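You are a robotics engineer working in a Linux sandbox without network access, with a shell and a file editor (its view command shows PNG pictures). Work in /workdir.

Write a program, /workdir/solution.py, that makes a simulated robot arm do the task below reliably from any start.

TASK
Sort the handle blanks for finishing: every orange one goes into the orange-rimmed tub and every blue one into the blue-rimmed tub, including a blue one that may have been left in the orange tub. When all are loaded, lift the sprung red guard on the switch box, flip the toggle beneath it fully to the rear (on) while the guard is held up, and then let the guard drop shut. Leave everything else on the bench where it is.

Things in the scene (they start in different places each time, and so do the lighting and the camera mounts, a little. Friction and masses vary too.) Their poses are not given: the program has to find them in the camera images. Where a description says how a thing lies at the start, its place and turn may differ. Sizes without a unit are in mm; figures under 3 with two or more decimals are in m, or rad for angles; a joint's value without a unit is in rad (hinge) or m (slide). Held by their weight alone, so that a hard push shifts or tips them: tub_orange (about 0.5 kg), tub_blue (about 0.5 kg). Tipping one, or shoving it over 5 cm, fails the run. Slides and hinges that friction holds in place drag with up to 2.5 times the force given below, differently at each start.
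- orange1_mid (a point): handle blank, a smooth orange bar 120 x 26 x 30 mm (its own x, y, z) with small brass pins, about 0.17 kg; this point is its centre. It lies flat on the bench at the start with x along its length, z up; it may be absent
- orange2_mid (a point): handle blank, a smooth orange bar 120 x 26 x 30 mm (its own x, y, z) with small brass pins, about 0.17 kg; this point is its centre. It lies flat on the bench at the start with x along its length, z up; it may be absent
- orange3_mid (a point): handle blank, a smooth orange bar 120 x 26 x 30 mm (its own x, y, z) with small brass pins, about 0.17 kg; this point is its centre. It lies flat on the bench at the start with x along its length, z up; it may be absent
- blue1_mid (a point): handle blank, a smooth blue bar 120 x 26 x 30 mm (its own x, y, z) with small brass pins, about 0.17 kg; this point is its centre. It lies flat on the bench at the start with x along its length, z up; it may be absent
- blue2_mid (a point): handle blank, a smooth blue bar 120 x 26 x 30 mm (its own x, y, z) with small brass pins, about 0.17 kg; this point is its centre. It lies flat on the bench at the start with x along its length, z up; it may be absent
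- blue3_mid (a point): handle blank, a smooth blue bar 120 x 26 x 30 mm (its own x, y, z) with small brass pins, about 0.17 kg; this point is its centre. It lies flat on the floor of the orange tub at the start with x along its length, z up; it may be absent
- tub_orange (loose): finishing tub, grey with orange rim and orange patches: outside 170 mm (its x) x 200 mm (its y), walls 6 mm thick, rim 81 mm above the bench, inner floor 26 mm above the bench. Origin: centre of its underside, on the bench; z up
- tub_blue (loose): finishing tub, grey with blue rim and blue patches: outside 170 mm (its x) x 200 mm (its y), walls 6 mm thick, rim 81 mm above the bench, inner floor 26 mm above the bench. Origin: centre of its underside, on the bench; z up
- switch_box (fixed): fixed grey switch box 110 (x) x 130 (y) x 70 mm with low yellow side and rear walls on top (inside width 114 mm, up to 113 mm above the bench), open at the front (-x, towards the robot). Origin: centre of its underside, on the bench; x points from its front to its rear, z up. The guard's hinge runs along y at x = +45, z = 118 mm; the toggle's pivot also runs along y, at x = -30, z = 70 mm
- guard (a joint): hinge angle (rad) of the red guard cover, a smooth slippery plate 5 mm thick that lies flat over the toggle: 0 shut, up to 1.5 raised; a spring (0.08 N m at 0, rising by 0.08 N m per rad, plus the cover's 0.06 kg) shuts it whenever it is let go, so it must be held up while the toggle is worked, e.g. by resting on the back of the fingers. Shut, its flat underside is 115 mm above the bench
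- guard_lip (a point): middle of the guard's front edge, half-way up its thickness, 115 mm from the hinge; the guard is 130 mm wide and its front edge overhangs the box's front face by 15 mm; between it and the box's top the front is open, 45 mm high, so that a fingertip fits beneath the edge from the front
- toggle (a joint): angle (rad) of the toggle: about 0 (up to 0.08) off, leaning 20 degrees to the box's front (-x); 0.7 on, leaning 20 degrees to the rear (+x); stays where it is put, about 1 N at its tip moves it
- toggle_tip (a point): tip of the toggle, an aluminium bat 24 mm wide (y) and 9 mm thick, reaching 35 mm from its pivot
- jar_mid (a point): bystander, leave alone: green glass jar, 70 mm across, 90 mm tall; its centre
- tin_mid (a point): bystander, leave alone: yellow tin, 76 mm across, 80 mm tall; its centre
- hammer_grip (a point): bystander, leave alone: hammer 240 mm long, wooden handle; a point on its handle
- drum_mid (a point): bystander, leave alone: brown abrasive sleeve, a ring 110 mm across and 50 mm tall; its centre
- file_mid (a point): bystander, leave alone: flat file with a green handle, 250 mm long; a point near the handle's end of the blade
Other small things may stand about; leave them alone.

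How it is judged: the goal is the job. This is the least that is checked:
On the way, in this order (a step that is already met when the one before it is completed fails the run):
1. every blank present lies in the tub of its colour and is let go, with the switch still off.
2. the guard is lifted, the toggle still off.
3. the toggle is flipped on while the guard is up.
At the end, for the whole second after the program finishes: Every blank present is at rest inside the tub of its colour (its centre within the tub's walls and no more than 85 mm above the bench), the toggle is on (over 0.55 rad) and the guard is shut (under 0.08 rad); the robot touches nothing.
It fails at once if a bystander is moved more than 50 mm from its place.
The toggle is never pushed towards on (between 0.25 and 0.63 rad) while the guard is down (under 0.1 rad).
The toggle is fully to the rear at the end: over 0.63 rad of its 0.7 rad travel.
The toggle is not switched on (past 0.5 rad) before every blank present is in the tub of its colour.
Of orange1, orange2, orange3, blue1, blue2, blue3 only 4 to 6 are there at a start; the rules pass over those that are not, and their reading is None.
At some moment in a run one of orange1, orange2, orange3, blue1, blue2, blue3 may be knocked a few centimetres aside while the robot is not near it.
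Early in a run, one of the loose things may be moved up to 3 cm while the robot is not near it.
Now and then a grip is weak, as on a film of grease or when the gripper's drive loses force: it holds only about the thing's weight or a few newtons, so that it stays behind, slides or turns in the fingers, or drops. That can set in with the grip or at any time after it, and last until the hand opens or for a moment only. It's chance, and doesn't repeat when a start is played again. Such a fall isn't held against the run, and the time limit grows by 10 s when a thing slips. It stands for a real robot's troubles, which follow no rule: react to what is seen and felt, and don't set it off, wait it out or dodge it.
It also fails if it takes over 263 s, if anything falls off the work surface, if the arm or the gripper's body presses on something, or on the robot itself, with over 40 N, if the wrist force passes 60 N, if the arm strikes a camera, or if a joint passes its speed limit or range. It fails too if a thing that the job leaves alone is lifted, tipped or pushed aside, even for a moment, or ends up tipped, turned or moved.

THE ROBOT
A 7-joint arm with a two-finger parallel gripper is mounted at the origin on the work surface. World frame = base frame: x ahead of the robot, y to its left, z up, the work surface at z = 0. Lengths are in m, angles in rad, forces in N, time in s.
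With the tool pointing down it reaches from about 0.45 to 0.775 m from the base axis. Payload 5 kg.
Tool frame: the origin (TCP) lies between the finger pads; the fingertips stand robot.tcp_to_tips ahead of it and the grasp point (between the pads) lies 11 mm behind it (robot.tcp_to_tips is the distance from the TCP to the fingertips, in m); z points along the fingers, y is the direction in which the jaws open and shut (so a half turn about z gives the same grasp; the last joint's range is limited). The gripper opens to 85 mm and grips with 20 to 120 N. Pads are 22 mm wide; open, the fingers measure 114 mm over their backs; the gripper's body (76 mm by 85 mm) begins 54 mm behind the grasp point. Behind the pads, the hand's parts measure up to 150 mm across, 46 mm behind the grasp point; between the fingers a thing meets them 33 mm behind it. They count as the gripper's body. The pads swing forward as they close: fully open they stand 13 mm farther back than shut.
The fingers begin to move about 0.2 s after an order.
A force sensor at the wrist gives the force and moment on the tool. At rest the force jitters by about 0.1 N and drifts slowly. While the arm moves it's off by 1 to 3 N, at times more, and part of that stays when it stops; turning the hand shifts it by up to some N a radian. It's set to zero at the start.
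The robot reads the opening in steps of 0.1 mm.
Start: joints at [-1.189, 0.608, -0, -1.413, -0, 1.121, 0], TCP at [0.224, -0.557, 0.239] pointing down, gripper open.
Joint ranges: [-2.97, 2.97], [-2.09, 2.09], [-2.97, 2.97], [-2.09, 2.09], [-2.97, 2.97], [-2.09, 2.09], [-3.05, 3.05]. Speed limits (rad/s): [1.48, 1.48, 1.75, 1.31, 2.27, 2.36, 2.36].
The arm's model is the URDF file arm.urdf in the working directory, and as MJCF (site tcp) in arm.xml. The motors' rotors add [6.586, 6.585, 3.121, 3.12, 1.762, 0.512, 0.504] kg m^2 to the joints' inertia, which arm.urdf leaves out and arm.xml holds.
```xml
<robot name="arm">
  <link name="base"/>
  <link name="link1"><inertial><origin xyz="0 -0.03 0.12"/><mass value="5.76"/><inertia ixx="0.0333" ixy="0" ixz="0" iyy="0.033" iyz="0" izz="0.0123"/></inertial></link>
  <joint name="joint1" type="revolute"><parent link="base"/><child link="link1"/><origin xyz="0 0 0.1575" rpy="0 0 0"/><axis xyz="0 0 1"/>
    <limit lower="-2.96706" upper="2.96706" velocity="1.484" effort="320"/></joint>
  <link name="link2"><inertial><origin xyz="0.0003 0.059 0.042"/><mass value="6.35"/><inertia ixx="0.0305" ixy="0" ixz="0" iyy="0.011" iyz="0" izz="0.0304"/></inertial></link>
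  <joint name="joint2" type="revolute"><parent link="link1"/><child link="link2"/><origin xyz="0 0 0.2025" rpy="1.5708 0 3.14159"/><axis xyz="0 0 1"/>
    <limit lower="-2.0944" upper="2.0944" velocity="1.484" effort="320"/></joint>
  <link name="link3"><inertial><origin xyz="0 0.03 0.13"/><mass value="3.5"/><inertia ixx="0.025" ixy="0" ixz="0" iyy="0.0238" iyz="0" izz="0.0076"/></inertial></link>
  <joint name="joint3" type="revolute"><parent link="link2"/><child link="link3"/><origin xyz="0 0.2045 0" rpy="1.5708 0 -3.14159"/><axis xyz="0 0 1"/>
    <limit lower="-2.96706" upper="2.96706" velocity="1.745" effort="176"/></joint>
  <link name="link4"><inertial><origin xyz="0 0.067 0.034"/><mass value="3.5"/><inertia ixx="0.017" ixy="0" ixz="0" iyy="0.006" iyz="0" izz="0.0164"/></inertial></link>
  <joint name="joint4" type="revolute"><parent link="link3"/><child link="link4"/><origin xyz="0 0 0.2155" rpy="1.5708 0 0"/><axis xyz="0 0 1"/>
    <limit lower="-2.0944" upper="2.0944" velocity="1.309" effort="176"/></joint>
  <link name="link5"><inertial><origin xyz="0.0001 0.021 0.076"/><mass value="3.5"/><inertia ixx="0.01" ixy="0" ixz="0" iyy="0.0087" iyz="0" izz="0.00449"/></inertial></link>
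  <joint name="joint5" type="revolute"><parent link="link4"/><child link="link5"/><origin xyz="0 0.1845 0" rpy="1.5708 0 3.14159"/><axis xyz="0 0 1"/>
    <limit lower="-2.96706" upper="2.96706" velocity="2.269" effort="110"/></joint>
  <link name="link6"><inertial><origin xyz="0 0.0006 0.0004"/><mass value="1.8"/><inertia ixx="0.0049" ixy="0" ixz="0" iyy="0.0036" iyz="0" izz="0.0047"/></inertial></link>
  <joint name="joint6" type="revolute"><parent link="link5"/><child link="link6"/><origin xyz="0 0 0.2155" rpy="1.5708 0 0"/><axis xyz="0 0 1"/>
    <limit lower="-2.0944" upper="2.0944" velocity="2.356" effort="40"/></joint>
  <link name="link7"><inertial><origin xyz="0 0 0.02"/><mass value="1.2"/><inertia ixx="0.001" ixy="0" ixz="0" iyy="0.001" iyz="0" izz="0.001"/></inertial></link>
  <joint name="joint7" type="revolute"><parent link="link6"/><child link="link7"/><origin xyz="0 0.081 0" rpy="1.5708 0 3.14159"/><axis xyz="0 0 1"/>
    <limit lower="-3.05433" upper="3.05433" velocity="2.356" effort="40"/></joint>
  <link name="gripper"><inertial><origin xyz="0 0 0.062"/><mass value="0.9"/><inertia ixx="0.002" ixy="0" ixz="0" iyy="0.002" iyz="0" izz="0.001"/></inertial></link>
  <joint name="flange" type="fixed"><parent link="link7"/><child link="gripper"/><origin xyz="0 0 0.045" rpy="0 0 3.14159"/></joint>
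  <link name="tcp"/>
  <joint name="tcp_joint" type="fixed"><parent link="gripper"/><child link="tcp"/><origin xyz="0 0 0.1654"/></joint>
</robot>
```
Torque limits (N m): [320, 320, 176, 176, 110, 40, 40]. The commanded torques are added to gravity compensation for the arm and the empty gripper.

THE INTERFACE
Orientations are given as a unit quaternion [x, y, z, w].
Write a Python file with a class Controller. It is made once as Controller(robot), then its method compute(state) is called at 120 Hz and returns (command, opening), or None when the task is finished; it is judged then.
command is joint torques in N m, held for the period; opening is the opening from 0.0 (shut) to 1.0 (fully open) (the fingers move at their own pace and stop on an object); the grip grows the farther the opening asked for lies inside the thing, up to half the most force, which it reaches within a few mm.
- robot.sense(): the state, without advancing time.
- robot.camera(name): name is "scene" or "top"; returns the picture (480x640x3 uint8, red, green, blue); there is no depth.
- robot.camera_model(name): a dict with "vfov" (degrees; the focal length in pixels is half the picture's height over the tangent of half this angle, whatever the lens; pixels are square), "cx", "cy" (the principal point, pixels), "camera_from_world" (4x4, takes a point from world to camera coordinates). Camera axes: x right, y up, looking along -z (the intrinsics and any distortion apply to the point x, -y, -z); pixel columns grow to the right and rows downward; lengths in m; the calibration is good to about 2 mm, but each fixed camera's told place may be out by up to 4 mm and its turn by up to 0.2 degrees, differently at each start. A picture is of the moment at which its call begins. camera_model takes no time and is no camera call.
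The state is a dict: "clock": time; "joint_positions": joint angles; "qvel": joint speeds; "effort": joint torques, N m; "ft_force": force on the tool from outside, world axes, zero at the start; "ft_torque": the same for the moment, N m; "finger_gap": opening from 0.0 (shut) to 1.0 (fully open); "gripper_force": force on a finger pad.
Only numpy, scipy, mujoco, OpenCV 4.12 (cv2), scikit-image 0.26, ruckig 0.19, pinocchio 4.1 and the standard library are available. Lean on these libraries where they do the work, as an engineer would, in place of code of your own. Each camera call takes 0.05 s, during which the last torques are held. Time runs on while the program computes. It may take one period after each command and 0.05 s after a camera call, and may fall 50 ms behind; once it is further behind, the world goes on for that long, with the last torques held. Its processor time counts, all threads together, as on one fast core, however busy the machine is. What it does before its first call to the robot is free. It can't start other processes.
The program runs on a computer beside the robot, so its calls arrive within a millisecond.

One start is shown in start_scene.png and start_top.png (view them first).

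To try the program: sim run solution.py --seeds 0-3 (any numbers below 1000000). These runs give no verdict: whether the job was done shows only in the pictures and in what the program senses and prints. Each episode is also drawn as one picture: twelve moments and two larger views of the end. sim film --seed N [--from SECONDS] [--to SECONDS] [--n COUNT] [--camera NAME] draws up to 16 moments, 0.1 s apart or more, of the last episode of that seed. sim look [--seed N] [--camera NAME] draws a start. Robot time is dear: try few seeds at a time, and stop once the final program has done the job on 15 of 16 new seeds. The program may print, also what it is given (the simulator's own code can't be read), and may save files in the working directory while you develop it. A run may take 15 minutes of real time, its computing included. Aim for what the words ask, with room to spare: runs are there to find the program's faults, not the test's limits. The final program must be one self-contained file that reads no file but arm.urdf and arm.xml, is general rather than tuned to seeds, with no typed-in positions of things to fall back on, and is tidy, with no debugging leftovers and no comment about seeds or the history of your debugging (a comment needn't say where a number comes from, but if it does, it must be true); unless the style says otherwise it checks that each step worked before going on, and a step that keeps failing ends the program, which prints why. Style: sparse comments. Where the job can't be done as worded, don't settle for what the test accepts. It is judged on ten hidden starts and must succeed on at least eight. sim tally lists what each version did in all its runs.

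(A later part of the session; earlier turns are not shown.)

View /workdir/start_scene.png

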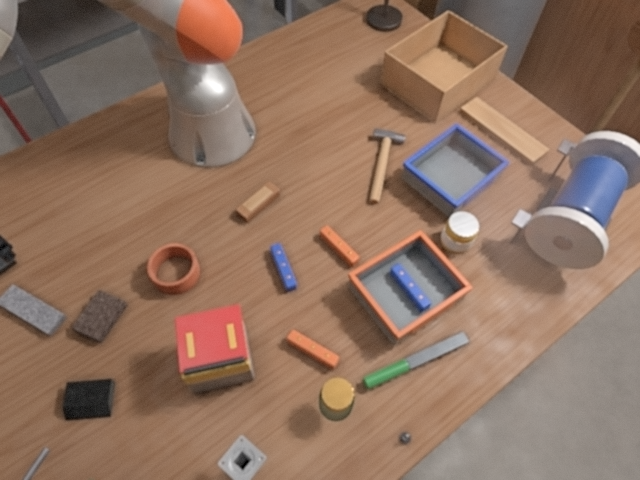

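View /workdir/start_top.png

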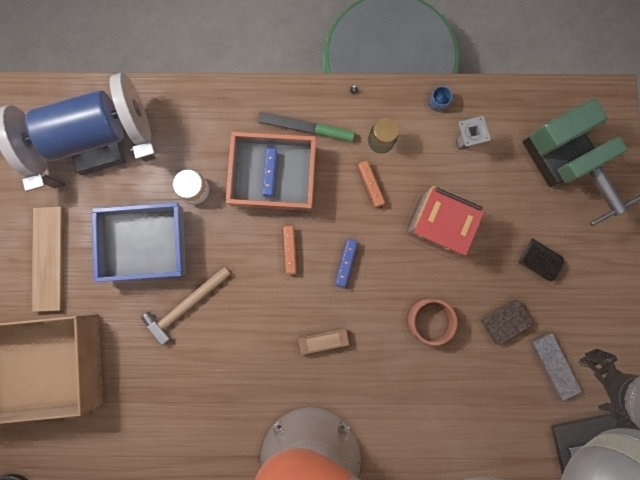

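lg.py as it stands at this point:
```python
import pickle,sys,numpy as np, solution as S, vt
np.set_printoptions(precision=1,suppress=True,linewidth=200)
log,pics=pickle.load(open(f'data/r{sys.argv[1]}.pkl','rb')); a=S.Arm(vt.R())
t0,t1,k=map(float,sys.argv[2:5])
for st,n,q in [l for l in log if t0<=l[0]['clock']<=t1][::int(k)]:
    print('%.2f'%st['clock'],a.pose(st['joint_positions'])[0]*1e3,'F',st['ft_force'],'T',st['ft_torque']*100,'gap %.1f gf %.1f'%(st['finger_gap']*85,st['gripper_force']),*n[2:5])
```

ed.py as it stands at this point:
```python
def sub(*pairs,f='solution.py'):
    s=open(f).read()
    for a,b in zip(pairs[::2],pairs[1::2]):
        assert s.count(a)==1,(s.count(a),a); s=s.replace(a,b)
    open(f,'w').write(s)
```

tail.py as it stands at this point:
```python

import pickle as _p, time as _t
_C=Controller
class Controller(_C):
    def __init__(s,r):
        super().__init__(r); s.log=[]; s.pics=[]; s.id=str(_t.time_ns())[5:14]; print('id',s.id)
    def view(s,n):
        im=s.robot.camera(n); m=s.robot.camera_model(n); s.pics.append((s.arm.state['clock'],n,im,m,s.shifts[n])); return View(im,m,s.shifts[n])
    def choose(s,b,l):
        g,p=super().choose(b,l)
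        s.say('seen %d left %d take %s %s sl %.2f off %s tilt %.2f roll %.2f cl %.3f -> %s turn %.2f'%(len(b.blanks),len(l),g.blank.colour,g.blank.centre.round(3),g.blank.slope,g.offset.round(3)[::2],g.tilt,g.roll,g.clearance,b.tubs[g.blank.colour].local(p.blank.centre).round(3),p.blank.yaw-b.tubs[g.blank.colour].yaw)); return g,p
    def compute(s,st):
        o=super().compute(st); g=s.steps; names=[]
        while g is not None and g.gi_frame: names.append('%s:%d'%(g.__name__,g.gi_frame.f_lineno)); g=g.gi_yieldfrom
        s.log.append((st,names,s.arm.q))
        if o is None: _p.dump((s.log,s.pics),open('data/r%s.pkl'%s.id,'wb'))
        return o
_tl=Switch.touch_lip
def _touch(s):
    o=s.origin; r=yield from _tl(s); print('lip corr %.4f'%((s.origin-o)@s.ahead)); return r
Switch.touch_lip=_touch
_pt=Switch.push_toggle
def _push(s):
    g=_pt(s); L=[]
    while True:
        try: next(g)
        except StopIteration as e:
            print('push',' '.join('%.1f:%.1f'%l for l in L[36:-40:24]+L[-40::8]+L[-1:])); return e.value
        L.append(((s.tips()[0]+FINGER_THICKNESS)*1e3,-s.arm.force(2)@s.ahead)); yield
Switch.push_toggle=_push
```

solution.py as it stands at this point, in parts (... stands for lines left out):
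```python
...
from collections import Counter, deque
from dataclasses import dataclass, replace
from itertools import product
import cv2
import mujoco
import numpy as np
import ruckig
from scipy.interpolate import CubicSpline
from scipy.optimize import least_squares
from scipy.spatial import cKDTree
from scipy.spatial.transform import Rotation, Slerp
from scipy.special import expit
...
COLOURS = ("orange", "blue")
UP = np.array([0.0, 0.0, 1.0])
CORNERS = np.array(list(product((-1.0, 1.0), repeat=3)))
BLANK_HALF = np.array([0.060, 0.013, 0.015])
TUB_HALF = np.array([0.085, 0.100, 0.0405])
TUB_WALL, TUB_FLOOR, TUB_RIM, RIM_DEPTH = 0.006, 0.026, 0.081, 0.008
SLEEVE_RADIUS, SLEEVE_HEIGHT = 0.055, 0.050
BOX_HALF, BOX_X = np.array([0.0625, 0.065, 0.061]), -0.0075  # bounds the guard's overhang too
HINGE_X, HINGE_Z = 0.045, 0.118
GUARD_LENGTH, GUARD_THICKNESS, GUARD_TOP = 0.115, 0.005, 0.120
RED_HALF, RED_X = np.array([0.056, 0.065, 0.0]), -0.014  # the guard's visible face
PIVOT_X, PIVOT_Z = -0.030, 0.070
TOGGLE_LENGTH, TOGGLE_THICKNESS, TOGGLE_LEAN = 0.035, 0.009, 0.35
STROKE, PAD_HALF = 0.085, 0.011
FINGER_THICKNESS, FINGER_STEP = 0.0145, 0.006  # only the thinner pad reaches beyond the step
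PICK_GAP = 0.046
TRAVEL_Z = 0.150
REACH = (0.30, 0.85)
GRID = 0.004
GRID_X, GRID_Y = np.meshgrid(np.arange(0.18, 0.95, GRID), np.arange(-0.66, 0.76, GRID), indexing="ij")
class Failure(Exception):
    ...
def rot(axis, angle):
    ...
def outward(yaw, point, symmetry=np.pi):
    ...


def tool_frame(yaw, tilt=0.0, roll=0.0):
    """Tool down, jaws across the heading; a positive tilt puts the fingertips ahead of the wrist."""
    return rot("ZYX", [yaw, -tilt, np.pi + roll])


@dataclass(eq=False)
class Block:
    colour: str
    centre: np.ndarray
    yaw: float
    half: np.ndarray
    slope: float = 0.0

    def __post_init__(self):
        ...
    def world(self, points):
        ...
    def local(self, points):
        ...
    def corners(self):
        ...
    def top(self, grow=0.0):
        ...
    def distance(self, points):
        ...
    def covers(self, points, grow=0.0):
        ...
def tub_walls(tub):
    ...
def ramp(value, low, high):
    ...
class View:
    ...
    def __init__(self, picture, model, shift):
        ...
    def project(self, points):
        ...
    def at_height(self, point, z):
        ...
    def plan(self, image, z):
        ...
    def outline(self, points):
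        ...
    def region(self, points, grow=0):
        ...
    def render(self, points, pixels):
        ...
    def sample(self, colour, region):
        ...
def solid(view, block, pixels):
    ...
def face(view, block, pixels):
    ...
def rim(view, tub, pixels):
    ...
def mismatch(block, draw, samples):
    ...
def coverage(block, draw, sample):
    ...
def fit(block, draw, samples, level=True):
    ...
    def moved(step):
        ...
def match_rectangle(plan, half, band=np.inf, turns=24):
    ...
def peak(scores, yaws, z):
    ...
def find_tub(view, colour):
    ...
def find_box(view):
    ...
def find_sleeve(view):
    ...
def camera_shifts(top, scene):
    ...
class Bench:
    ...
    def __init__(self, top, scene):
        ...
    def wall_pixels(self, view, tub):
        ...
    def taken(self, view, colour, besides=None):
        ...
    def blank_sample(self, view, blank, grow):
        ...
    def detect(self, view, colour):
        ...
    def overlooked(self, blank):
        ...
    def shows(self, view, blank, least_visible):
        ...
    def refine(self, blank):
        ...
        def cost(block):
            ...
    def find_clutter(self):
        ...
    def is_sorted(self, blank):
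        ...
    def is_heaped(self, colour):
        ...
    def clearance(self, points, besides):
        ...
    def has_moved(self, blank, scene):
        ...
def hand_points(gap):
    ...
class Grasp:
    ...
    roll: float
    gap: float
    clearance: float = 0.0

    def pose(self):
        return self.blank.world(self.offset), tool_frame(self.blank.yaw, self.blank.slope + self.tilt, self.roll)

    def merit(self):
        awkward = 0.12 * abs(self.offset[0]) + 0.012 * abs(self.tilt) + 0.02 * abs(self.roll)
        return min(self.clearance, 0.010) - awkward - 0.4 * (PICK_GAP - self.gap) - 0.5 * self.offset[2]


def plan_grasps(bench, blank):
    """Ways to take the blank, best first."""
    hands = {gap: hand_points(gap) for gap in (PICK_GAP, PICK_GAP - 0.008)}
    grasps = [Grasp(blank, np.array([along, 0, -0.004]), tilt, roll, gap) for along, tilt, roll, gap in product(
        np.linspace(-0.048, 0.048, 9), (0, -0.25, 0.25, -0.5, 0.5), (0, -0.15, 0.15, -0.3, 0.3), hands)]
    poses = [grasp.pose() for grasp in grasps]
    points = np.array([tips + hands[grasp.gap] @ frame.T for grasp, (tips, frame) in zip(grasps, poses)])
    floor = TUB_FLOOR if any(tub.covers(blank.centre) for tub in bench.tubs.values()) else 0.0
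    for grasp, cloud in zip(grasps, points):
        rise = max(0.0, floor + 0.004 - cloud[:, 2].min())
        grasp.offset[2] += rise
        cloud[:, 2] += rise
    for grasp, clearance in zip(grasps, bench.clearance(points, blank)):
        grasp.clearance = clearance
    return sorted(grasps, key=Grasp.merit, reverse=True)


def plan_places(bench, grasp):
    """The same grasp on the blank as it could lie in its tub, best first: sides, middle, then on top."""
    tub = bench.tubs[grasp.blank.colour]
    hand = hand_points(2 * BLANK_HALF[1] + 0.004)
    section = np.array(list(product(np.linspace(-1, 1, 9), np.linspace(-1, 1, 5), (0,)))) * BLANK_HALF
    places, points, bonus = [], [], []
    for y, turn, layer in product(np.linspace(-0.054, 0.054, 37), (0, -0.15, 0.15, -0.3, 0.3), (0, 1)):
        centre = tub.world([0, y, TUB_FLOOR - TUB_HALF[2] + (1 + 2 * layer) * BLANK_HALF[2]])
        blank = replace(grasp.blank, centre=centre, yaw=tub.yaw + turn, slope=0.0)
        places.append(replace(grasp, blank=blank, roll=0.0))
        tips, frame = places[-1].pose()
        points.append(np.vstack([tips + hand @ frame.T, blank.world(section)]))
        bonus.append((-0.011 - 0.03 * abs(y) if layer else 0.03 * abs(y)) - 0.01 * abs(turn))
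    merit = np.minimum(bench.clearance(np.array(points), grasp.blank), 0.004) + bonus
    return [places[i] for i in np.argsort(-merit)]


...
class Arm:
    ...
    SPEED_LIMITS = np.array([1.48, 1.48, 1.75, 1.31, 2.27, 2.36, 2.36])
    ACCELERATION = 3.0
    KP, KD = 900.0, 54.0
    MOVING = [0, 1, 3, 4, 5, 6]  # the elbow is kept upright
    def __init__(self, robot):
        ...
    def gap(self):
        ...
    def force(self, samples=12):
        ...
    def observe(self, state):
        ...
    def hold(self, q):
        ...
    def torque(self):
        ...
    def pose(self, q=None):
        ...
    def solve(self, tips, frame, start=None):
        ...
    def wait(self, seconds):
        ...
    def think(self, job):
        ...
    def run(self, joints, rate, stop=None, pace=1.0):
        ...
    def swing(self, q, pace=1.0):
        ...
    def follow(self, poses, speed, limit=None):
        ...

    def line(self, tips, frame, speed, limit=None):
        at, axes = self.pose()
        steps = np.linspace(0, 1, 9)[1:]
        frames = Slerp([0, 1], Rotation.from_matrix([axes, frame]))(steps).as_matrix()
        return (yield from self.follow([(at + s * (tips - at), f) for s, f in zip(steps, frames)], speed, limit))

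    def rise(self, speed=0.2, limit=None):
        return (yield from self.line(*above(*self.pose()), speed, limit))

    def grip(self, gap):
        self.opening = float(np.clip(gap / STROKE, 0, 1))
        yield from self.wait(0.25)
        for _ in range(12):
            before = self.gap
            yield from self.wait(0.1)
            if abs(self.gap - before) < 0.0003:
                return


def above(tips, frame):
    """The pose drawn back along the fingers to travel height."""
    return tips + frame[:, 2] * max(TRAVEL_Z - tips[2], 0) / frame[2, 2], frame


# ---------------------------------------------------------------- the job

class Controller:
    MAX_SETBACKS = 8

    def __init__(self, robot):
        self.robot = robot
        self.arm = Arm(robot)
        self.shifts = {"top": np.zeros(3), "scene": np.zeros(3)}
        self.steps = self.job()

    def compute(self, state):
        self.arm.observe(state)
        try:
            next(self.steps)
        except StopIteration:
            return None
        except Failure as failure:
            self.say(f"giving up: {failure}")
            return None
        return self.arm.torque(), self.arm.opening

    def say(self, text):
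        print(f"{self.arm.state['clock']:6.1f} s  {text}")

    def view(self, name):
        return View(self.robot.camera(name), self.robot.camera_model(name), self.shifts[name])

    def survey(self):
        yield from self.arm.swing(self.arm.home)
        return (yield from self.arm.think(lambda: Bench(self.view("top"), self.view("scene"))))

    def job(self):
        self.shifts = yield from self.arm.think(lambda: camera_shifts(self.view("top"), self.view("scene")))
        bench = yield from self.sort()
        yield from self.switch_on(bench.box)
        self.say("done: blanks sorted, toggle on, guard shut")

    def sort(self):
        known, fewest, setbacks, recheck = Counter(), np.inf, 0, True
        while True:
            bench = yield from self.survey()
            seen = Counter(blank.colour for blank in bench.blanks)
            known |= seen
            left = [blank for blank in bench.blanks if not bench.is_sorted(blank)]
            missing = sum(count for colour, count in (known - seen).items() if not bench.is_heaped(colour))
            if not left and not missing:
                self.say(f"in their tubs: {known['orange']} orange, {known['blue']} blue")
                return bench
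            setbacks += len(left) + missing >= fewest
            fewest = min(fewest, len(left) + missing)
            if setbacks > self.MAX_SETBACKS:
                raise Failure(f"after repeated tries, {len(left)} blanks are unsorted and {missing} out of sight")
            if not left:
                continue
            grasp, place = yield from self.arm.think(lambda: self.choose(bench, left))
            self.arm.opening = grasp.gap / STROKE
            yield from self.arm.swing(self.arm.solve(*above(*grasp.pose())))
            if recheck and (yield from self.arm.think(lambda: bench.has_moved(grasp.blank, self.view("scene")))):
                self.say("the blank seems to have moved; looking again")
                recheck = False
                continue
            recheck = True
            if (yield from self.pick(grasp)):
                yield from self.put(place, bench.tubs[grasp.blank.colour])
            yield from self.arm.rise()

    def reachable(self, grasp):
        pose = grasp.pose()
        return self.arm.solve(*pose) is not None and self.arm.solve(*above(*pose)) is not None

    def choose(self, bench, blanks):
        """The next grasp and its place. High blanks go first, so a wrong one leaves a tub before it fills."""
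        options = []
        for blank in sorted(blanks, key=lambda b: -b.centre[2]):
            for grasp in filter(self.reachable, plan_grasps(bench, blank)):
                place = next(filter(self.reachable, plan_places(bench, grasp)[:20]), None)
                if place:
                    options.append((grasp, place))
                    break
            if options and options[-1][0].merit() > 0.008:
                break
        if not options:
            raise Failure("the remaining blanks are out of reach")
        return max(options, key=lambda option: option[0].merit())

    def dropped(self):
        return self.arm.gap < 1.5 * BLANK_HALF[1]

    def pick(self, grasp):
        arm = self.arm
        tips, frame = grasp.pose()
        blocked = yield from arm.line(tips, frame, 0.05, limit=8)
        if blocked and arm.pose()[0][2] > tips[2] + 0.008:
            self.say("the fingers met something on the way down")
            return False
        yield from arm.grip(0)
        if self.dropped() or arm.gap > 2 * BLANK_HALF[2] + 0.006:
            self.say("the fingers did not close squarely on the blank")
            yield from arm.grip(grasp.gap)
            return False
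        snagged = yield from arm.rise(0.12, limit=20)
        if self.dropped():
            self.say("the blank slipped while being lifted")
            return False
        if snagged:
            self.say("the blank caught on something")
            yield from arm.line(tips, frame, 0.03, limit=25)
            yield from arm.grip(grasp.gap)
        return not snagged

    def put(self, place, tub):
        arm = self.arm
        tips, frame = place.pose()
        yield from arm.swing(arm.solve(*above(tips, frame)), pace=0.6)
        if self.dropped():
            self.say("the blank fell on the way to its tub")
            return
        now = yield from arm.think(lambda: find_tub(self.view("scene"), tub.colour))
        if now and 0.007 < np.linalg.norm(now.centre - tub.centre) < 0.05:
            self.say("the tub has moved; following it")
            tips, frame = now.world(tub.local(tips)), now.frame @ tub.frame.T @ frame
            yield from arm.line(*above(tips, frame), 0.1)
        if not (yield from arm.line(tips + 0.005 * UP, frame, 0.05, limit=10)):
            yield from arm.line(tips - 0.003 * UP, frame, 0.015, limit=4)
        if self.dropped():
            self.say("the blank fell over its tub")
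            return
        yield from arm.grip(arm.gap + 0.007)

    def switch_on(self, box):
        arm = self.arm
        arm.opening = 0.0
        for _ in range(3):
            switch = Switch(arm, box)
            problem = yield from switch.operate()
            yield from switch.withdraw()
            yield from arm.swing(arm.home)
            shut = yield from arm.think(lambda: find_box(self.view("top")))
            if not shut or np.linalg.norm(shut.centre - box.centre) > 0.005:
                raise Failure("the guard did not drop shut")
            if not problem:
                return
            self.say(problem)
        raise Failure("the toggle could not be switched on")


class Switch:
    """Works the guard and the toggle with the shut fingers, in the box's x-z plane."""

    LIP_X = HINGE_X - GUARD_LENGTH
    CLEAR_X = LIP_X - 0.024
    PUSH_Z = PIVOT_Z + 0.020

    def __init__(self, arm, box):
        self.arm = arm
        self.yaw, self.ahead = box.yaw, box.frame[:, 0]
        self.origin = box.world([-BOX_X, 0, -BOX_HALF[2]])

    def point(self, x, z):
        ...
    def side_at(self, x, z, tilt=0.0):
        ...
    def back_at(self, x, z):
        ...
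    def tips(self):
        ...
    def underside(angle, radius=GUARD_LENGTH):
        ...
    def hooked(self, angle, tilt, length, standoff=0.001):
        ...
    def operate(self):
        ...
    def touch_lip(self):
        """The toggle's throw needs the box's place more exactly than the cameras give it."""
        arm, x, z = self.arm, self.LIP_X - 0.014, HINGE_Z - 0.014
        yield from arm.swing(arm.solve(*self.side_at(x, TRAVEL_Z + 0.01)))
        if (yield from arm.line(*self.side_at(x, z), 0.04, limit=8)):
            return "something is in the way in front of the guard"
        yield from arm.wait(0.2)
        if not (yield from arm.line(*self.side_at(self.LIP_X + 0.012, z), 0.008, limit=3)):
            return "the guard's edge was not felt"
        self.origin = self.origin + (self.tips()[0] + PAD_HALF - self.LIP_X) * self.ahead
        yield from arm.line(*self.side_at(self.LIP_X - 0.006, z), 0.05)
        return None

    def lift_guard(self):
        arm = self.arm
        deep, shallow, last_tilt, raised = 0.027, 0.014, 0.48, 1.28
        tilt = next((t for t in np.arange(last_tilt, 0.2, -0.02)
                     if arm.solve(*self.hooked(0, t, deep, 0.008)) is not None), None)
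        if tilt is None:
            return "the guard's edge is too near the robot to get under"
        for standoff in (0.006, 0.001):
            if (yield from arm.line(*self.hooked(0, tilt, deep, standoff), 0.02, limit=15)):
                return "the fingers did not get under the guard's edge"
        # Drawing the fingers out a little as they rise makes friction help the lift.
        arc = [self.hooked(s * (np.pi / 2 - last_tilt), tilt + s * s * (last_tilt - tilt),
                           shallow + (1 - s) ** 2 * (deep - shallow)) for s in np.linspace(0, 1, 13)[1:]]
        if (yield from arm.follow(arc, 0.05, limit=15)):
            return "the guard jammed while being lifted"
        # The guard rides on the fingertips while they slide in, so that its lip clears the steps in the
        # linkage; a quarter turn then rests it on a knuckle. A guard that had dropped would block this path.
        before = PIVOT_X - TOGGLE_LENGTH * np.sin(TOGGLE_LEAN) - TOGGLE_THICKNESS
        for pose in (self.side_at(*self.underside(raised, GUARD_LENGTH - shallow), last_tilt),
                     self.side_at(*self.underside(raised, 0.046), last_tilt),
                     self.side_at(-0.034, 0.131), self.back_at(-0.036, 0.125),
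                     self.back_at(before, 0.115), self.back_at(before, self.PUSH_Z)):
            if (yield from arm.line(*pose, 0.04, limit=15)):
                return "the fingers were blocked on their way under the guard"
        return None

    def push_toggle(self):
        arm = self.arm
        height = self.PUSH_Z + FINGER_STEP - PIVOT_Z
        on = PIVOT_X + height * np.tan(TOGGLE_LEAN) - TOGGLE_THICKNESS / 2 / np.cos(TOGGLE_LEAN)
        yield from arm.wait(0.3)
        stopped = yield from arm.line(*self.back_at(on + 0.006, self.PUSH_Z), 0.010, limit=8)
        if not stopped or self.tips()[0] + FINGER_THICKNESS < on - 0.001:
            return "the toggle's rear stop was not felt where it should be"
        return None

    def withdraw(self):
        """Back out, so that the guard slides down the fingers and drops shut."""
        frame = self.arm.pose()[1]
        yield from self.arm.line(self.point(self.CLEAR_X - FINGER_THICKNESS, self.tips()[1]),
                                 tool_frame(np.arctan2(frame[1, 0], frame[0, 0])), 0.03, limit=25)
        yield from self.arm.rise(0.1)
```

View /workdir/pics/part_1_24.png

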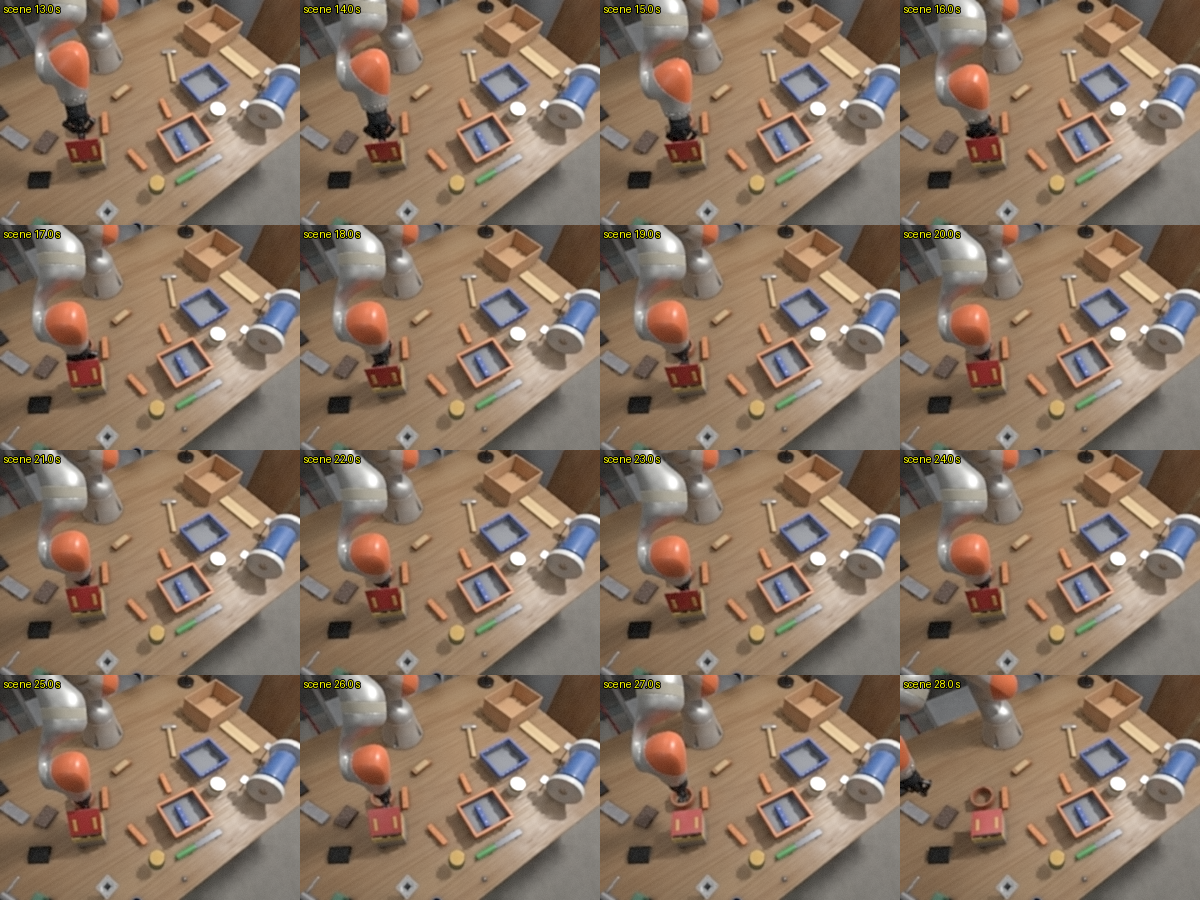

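```bash
cd /workdir; python lg.py 183216644 23.42 23.52 1 | cut -c1-110; python - <<'E'
from ed import sub
sub('''    def rise(self, speed=0.2, limit=None):
        return (yield from self.line(*above(*self.pose()), speed, limit))''','''    def rise(self):
        yield from self.line(*above(*self.pose()), 0.15)''',
'''def above(tips, frame):
    """The pose drawn back along the fingers to travel height."""
    return tips + frame[:, 2] * max(TRAVEL_Z - tips[2], 0) / frame[2, 2], frame


''','',
'''@dataclass(eq=False)
class Block:''','''def above(tips, frame, extra=0.0):
    return tips + UP * max(TRAVEL_Z + extra - tips[2], 0), frame


@dataclass(eq=False)
class Block:''',
'''    def merit(self):''','''    def hover(self):
        """High enough to clear the tubs even if the blank swings down in the fingers."""
        return above(*self.pose(), abs(self.offset[0]))

    def merit(self):''',
'''def plan_grasps(bench, blank):
    """Ways to take the blank, best first."""
''','''def plan_grasps(bench, blank, shift=0.0):
    """Ways to take the blank, were it shifted along its length, best first."""
    target = replace(blank, centre=blank.world([shift, 0, 0])) if shift else blank
''',
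'grasps = [Grasp(blank, np','grasps = [Grasp(target, np',
'''def plan_places(''','''def plan_shoves(bench, blank):
    """Start and end poses of lengthwise pushes that make room to grasp a hemmed-in blank, best first."""
    hand, shoves = hand_points(0.0), []
    for way, length in product((-1, 1), (0.03, 0.06, 0.09)):
        lane = blank.world([(way * x, 0, -0.005) for x in np.linspace(0, BLANK_HALF[0] + length, 20)])
        room = plan_grasps(bench, blank, way * length)[0]
        if room.clearance < 0.002 or bench.clearance(lane[None], blank)[0] < 0.004:
            continue
        for aside, turn in product((0, -0.006, 0.006, -0.012, 0.012), (0, np.pi / 2)):
            contact = -way * (BLANK_HALF[0] + (FINGER_THICKNESS if turn else PAD_HALF))
            track = blank.world([(contact + way * x, aside, -0.004) for x in np.linspace(-0.012, length, 6)])
            frame = tool_frame(outward(blank.yaw + turn, blank.centre))
            clearance = bench.clearance(track[:, None] + hand @ frame.T, blank).min()
            if clearance > 0.001:
                merit = room.merit() + min(clearance, 0.008) - 0.2 * abs(aside) - 0.03 * length
                shoves.append((merit, (track[0], frame), (track[-1], frame)))
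    return [shove[1:] for shove in sorted(shoves, key=lambda shove: -shove[0])]


def plan_places(''',
'limit=8)\n        if not stopped','limit=10)\n        if not stopped',
'''    CLEAR_X = LIP_X - 0.024
''','''    FRONT_X = LIP_X - 0.014
    BEFORE_X = PIVOT_X - TOGGLE_LENGTH * np.sin(TOGGLE_LEAN) - TOGGLE_THICKNESS
''','self.arm, self.LIP_X - 0.014, HINGE_Z','self.arm, self.FRONT_X, HINGE_Z',
'''        before = PIVOT_X - TOGGLE_LENGTH * np.sin(TOGGLE_LEAN) - TOGGLE_THICKNESS
''','','self.back_at(before, 0.115), self.back_at(before, self.PUSH_Z)','self.back_at(self.BEFORE_X, 0.115), self.back_at(self.BEFORE_X, self.PUSH_Z)',
'''        self.origin = box.world([-BOX_X, 0, -BOX_HALF[2]])
''','''        self.origin = box.world([-BOX_X, 0, -BOX_HALF[2]])
        self.propped = False
''',
'''under the guard"
        return None''','''under the guard"
        self.propped = True
        return None''')
s=open('solution.py').read()
s=s[:s.index('        frame = self.arm.pose()[1]\n')]+'''        arm = self.arm
        if self.propped:
            yield from arm.line(*self.back_at(self.BEFORE_X, self.PUSH_Z), 0.04)
            yield from arm.line(*self.side_at(self.BEFORE_X, HINGE_Z - 0.008), 0.04, limit=25)
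        yield from arm.line(*self.side_at(self.FRONT_X, self.tips()[1]), 0.04, limit=25)
        yield from arm.rise()
'''
a=s.index('    def sort(self):'); b=s.index('    def switch_on(')
s=s[:a]+'''    def sort(self):
        known, fewest, setbacks = Counter(), np.inf, 0
        while True:
            bench = yield from self.survey()
            seen = Counter(blank.colour for blank in bench.blanks)
            known |= seen
            left = [blank for blank in bench.blanks if not bench.is_sorted(blank)]
            missing = sum(count for colour, count in (known - seen).items() if not bench.is_heaped(colour))
            if not left and not missing:
                self.say(f"in their tubs: {known['orange']} orange, {known['blue']} blue")
                return bench
            setbacks += len(left) + missing >= fewest
            fewest = min(fewest, len(left) + missing)
            if setbacks > self.MAX_SETBACKS:
                raise Failure(f"after repeated tries, {len(left)} blanks are unsorted and {missing} out of sight")
            if left:
                action = yield from self.arm.think(lambda: self.decide(bench, left))
                yield from action
                yield from self.arm.rise()

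    def reachable(self, *poses):
        return all(self.arm.solve(*pose) is not None for pose in poses)

    def first_reachable(self, grasps):
        return next((grasp for grasp in grasps if self.reachable(grasp.pose(), grasp.hover())), None)

    def untried(self, grasp):
        return all(np.linalg.norm(grasp.pose()[0] - tips) > 0.008 for tips in self.blocked)

    def decide(self, bench, blanks):
        """The next action. High blanks go first, so a wrong one leaves a tub before that fills."""
        options = []
        for blank in sorted(blanks, key=lambda b: -b.centre[2]):
            grasps = filter(self.untried, plan_grasps(bench, blank))
            while grasp := self.first_reachable(grasps):
                if place := self.first_reachable(plan_places(bench, grasp)[:20]):
                    if grasp.merit() > 0.008:
                        return self.transfer(bench, grasp, place)
                    options.append((grasp, place))
                    break
        if not options:
            raise Failure("the remaining blanks cannot be reached")
        grasp, place = max(options, key=lambda option: option[0].merit())
        if grasp.clearance < 0:
            for blank in blanks:
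                for start, end in plan_shoves(bench, blank):
                    if self.reachable(start, end, above(*start), above(*end)):
                        return self.shove(start, end)
        return self.transfer(bench, grasp, place)

    def shove(self, start, end):
        arm = self.arm
        self.say("pushing a hemmed-in blank clear")
        arm.opening = 0.0
        yield from arm.swing(arm.solve(*above(*start)))
        yield from arm.wait(0.2)
        if not (yield from arm.line(*start, 0.05, limit=8)):
            yield from arm.line(*end, 0.04, limit=8)

    def transfer(self, bench, grasp, place):
        arm = self.arm
        arm.opening = grasp.gap / STROKE
        yield from arm.swing(arm.solve(*grasp.hover()))
        # The check is skipped after an alarm, so that a false one cannot repeat for ever.
        self.alarmed = not self.alarmed and (
            yield from arm.think(lambda: bench.has_moved(grasp.blank, self.view("scene"))))
        if self.alarmed:
            self.say("the blank seems to have moved; looking again")
        elif (yield from self.pick(grasp)):
            yield from self.put(place, bench.tubs[grasp.blank.colour])

    def dropped(self):
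        return self.arm.gap < 1.5 * BLANK_HALF[1]

    def pick(self, grasp):
        arm = self.arm
        tips, frame = grasp.pose()
        stopped = yield from arm.line(tips, frame, 0.05, limit=8)
        if stopped and arm.pose()[0][2] > tips[2] + 0.008:
            self.say("the fingers met something on the way down")
            self.blocked.append(tips)
            return False
        yield from arm.grip(0)
        if self.dropped() or arm.gap > 2 * BLANK_HALF[2] + 0.006:
            self.say("the fingers did not close squarely on the blank")
            self.blocked.append(tips)
            yield from arm.grip(grasp.gap)
            return False
        snagged = yield from arm.line(*grasp.hover(), 0.12, limit=25)
        if self.dropped():
            self.say("the blank slipped while being lifted")
            return False
        if snagged:
            self.say("the blank caught on something")
            yield from arm.grip(grasp.gap)
        return not snagged

    def put(self, place, tub):
        arm = self.arm
        tips, frame = place.pose()
        yield from arm.swing(arm.solve(*place.hover()), pace=0.6)
        if self.dropped():
            self.say("the blank fell on the way to its tub")
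            return
        now = yield from arm.think(lambda: find_tub(self.view("scene"), tub.colour))
        if now and 0.007 < np.linalg.norm(now.centre - tub.centre) < 0.05 and abs(now.yaw - tub.yaw) < 0.5:
            self.say("the tub has moved; following it")
            tips, frame = now.world(tub.local(tips)), now.frame @ tub.frame.T @ frame
            yield from arm.line(*above(tips, frame), 0.1)
        if not (yield from arm.line(tips + 0.005 * UP, frame, 0.05, limit=10)):
            yield from arm.line(tips - 0.006 * UP, frame, 0.015, limit=4)
        if self.dropped():
            self.say("the blank fell over its tub")
            return
        yield from arm.grip(arm.gap + 0.007)

'''+s[b:]
open('solution.py','w').write(s)
sub('''        self.steps = self.job()''','''        self.blocked = deque(maxlen=3)
        self.alarmed = False
        self.steps = self.job()''')
sub('''    def choose(s,b,l):
        g,p=super().choose(b,l)
''','''    def transfer(s,b,g,p):
        l=[k for k in b.blanks if not b.is_sorted(k)]
''','return g,p','return super().transfer(b,g,p)','L[36:-40:24]+L[-40::8]+L[-1:]','L[36:-20:48]+L[-16::8]+L[-1:]',f='tail.py')
E
cat > mkhard.sh <<'X'
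(cat solution.py tail.py; cat <<'E'
_put=Controller.put
def _bad(s,place,tub):
    s.n=getattr(s,'n',0)+1; arm=s.arm
    if s.n==1:   # dropped over the near rim
        place=replace(place,blank=replace(place.blank,centre=tub.world([-0.062,0,0])))
        yield from arm.swing(arm.solve(*place.hover()),pace=.6); yield from arm.grip(.05); s.say('TEST drop on rim'); return
    if s.n==3:   # flush with the near wall
        place=replace(place,blank=replace(place.blank,centre=tub.world([-0.104,0,-.0255]),yaw=outward(tub.yaw+np.pi/2,tub.centre))); s.say('TEST flush')
        if np.hypot(*place.blank.centre[:2])>0:
            t,f=place.pose(); t=t-0.045*tub.frame[:,0]
            yield from arm.swing(arm.solve(*above(t,f)),pace=.6); yield from arm.line(t,f,.05,limit=8); yield from arm.grip(.035); yield from arm.rise(); yield from arm.grip(0)
            a=t-0.04*tub.frame[:,0]; f=tool_frame(tub.yaw); yield from arm.grip(.06)
            yield from arm.swing(arm.solve(*above(a,f))); 
            if not (yield from arm.line(a,f,.05,limit=8)): yield from arm.line(a+0.062*tub.frame[:,0],f,.04,limit=8)
            return
    yield from _put(s,place,tub)
Controller.put=_bad
E
) > hard.py
X
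sh mkhard.sh; cat solution.py tail.py > dev.py; sim run hard.py --seeds 23 ; sim run dev.py --seeds 1-3
```

```text
23.43 [ 494.8 -320.1   89.8] F [-4.1  2.6 -0.9] T [41.4 71.6  3.2] gap -0.0 gf 0.8 operate:807 _push:892
23.43 [ 494.8 -320.1   89.8] F [-4.3  2.4 -1. ] T [40.3 71.1  0.9] gap -0.0 gf 0.8 operate:807 _push:892
23.44 [ 494.9 -320.2   89.8] F [-4.7  2.3 -1.2] T [44.5 89.4  2. ] gap -0.0 gf 1.2 operate:807 _push:892
23.45 [ 494.9 -320.2   89.7] F [-5.8  2.9 -1.1] T [ 49.3 112.1  -0.1] gap -0.0 gf 1.7 operate:807 _push:892
23.46 [ 494.9 -320.1   89.7] F [-6.6  3.6 -0.6] T [ 55.8 121.8   2.4] gap -0.0 gf 2.1 operate:807 _push:892
23.47 [ 495.  -320.2   89.7] F [-7.   3.8 -0.4] T [ 62.1 128.6   3.1] gap -0.0 gf 2.4 operate:807 _push:892
23.48 [ 495.  -320.2   89.7] F [-7.2  3.9  0.4] T [ 68.5 132.2   2.6] gap -0.0 gf 2.6 operate:807 _push:892
23.48 [ 495.  -320.2   89.7] F [-7.7  4.1  1. ] T [ 73.6 135.7   3.7] gap -0.0 gf 2.8 operate:807 _push:892
23.49 [ 495.  -320.2   89.7] F [-7.9  4.   1.5] T [ 74.7 139.    3. ] gap -0.0 gf 3.0 operate:807 _push:892
23.50 [ 495.  -320.2   89.7] F [-7.9  4.2  1.9] T [ 71.  146.    1.6] gap -0.0 gf 3.2 operate:807 _push:892
23.51 [ 495.  -320.2   89.7] F [-8.4  4.6  2.2] T [ 75.8 152.8   1.1] gap -0.0 gf 3.4 withdraw:861 line:598 fo
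23.52 [ 495.  -320.1   89.7] F [-5.6  2.3  2.8] T [ 59.4 136.    2. ] gap -0.0 gf 3.4 withdraw:861 line:598 fo
seed 23: ran (139.15 s, 8.62 s of it while the program computed)
  peaks (forces smoothed over 0.04 s; joint_speed as a share of its limit): {'wrist_N': 14.65, 'joint_speed': 0.75}
  printed:
    id 184477956
       3.2 s  seen 4 left 4 take blue [0.706 0.037 0.041] sl 0.00 off [ 0.    -0.004] tilt 0.00 roll 0.00 cl 0.026 -> [ 0.    -0.042  0.   ] turn 0.00
      11.7 s  TEST drop on rim
      15.9 s  seen 4 left 3 take orange [ 0.453 -0.006  0.015] sl 0.00 off [ 0.    -0.004] tilt 0.00 roll 0.00 cl 0.109 -> [ 0.    -0.042  0.   ] turn 0.00
      33.3 s  seen 4 left 2 take blue [ 0.657 -0.198  0.015] sl 0.00 off [ 0.    -0.004] tilt 0.00 roll 0.00 cl 0.084 -> [-0.     0.042  0.   ] turn 0.00
      40.1 s  TEST flush
      60.0 s  seen 4 left 3 take blue [0.417 0.162 0.015] sl 0.00 off [ 0.    -0.004] tilt 0.00 roll 0.00 cl 0.087 -> [0.    0.042 0.   ] turn 0.00
      78.6 s  pushing a hemmed-in blank clear
      92.1 s  seen 4 left 1 take blue [0.423 0.506 0.015] sl 0.00 off [ 0.048 -0.004] tilt 0.00 roll 0.00 cl 0.016 -> [-0.    -0.045  0.   ] turn 0.00
     110.6 s  in their tubs: 1 orange, 3 blue
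    lip corr 0.0019
    push -51.5:2.5 -48.0:3.0 -44.1:3.0 -40.5:5.3 -36.4:4.6 -32.4:4.6 -28.4:4.8 -24.5:4.9 -22.5:5.3 -22.3:9.4 -22.2:11.7
     137.4 s  done: blanks sorted, toggle on, guard shut
seed 23 drawn, picture: /workdir/pics/film_14_23.png
1 run
seed 1: ran (178.33 s, 15.15 s of it while the program computed)
  peaks (forces smoothed over 0.04 s; joint_speed as a share of its limit): {'wrist_N': 17.71, 'joint_speed': 0.75}
  printed:
    id 186166152
       3.1 s  seen 6 left 6 take blue [ 0.685 -0.019  0.041] sl 0.00 off [ 0.    -0.004] tilt 0.00 roll 0.00 cl 0.021 -> [ 0.    -0.042  0.   ] turn 0.00
      19.5 s  seen 6 left 5 take orange [ 0.501 -0.142  0.015] sl 0.00 off [-0.024 -0.004] tilt 0.00 roll 0.00 cl 0.010 -> [ 0.    -0.042  0.   ] turn 0.00
      37.4 s  seen 6 left 4 take blue [0.444 0.015 0.015] sl 0.00 off [ 0.    -0.004] tilt 0.00 roll 0.00 cl 0.024 -> [0.    0.042 0.   ] turn 0.00
      42.4 s  the fingers met something on the way down
      47.0 s  seen 6 left 4 take orange [0.473 0.209 0.015] sl 0.00 off [ 0.    -0.004] tilt 0.00 roll 0.15 cl 0.009 -> [-0.     0.042  0.   ] turn 0.00
      64.4 s  seen 6 left 3 take orange [ 0.603 -0.181  0.015] sl 0.00 off [ 0.    -0.004] tilt 0.00 roll -0.15 cl 0.000 -> [0. 0. 0.] turn 0.00
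      80.9 s  pushing a hemmed-in blank clear
      91.9 s  seen 6 left 2 take blue [0.444 0.016 0.015] sl 0.00 off [ 0.036 -0.004] tilt 0.00 roll 0.00 cl 0.014 -> [-0.     0.042  0.   ] turn 0.00
     111.2 s  seen 6 left 1 take blue [ 0.398 -0.02   0.015] sl 0.00 off [ 0.024 -0.004] tilt 0.00 roll 0.00 cl inf -> [-0.     0.003  0.   ] turn 0.00
     129.6 s  seen 7 left 2 take blue [0.507 0.314 0.098] sl 0.09 off [ 0.    -0.004] tilt 0.00 roll 0.00 cl 0.015 -> [0.   0.   0.03] turn 0.00
     134.3 s  the fingers did not close squarely on the blank
     139.7 s  seen 7 left 2 take blue [0.507 0.314 0.098] sl 0.09 off [-0.012 -0.004] tilt 0.00 roll 0.00 cl 0.014 -> [ 0.    -0.054  0.   ] turn 0.00
     144.6 s  the fingers did not close squarely on the blank
     149.6 s  in their tubs: 3 orange, 4 blue
    lip corr 0.0018
    push -51.4:2.2 -48.1:2.7 -44.2:3.3 -40.6:5.9 -36.5:5.1 -32.5:5.1 -28.5:5.1 -24.6:5.5 -22.7:5.7 -22.4:9.2 -22.3:11.4
     176.6 s  done: blanks sorted, toggle on, guard shut
seed 2: ran (120.21 s, 7.68 s of it while the program computed)
  peaks (forces smoothed over 0.04 s; joint_speed as a share of its limit): {'wrist_N': 16.82, 'joint_speed': 0.75}
  printed:
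    id 186166174
       3.0 s  seen 5 left 5 take blue [0.692 0.086 0.041] sl 0.00 off [ 0.    -0.004] tilt 0.00 roll 0.00 cl 0.036 -> [-0.    -0.042  0.001] turn 0.00
      19.2 s  seen 5 left 4 take orange [0.501 0.028 0.015] sl 0.00 off [ 0.    -0.004] tilt 0.00 roll 0.00 cl 0.060 -> [-0.    -0.042  0.   ] turn 0.00
      36.2 s  seen 5 left 3 take orange [ 0.42  -0.146  0.015] sl 0.00 off [-0.024 -0.004] tilt 0.00 roll 0.00 cl 0.017 -> [-0.     0.042  0.   ] turn 0.00
      54.7 s  seen 5 left 2 take blue [ 0.613 -0.125  0.015] sl 0.00 off [ 0.    -0.004] tilt 0.00 roll 0.00 cl 0.050 -> [0.    0.042 0.   ] turn 0.00
      72.2 s  seen 5 left 1 take orange [0.449 0.193 0.015] sl 0.00 off [-0.048 -0.004] tilt 0.00 roll 0.00 cl 0.012 -> [0.    0.003 0.   ] turn 0.00
      91.8 s  in their tubs: 3 orange, 2 blue
    lip corr 0.0021
    push -51.5:2.2 -48.1:3.0 -44.1:2.9 -40.5:5.2 -36.4:4.9 -32.5:5.0 -28.4:4.7 -24.6:5.0 -22.6:5.2 -22.3:9.3 -22.2:11.5
     118.5 s  done: blanks sorted, toggle on, guard shut
seed 3: ran (134.78 s, 9.48 s of it while the program computed)
  peaks (forces smoothed over 0.04 s; joint_speed as a share of its limit): {'wrist_N': 14.83, 'joint_speed': 0.75}
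  printed:
    id 186166153
       3.1 s  seen 6 left 6 take blue [0.707 0.034 0.041] sl 0.00 off [ 0.    -0.004] tilt 0.00 roll 0.00 cl 0.030 -> [ 0.    -0.042  0.   ] turn 0.00
      19.7 s  seen 6 left 5 take orange [ 0.483 -0.064  0.015] sl 0.00 off [ 0.    -0.004] tilt 0.00 roll 0.00 cl 0.013 -> [ 0.    -0.042  0.   ] turn 0.00
      36.8 s  seen 6 left 4 take orange [0.411 0.158 0.015] sl 0.00 off [ 0.    -0.004] tilt 0.00 roll 0.00 cl 0.008 -> [0.    0.042 0.   ] turn 0.00
      54.8 s  seen 6 left 3 take orange [0.426 0.089 0.015] sl 0.00 off [ 0.    -0.004] tilt 0.00 roll 0.00 cl inf -> [-0.    -0.003  0.   ] turn 0.00
      72.5 s  seen 6 left 2 take blue [ 0.503 -0.132  0.015] sl 0.00 off [ 0.    -0.004] tilt 0.00 roll 0.00 cl 0.069 -> [-0.    -0.042  0.   ] turn 0.00
      89.9 s  seen 6 left 1 take blue [ 0.649 -0.176  0.015] sl 0.00 off [ 0.    -0.004] tilt 0.00 roll 0.00 cl 0.054 -> [0.   0.   0.03] turn 0.00
     106.5 s  in their tubs: 3 orange, 3 blue
    lip corr -0.0001
    push -51.4:2.1 -48.1:2.1 -44.1:2.4 -40.7:6.5 -36.6:5.7 -32.5:5.2 -28.5:5.2 -24.7:5.6 -22.8:5.9 -22.4:9.5 -22.3:11.6
     133.0 s  done: blanks sorted, toggle on, guard shut
seed 1 drawn, picture: /workdir/pics/film_17_1.png
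seed 2 drawn, picture: /workdir/pics/film_17_2.png
seed 3 drawn, picture: /workdir/pics/film_17_3.png
3 run
```

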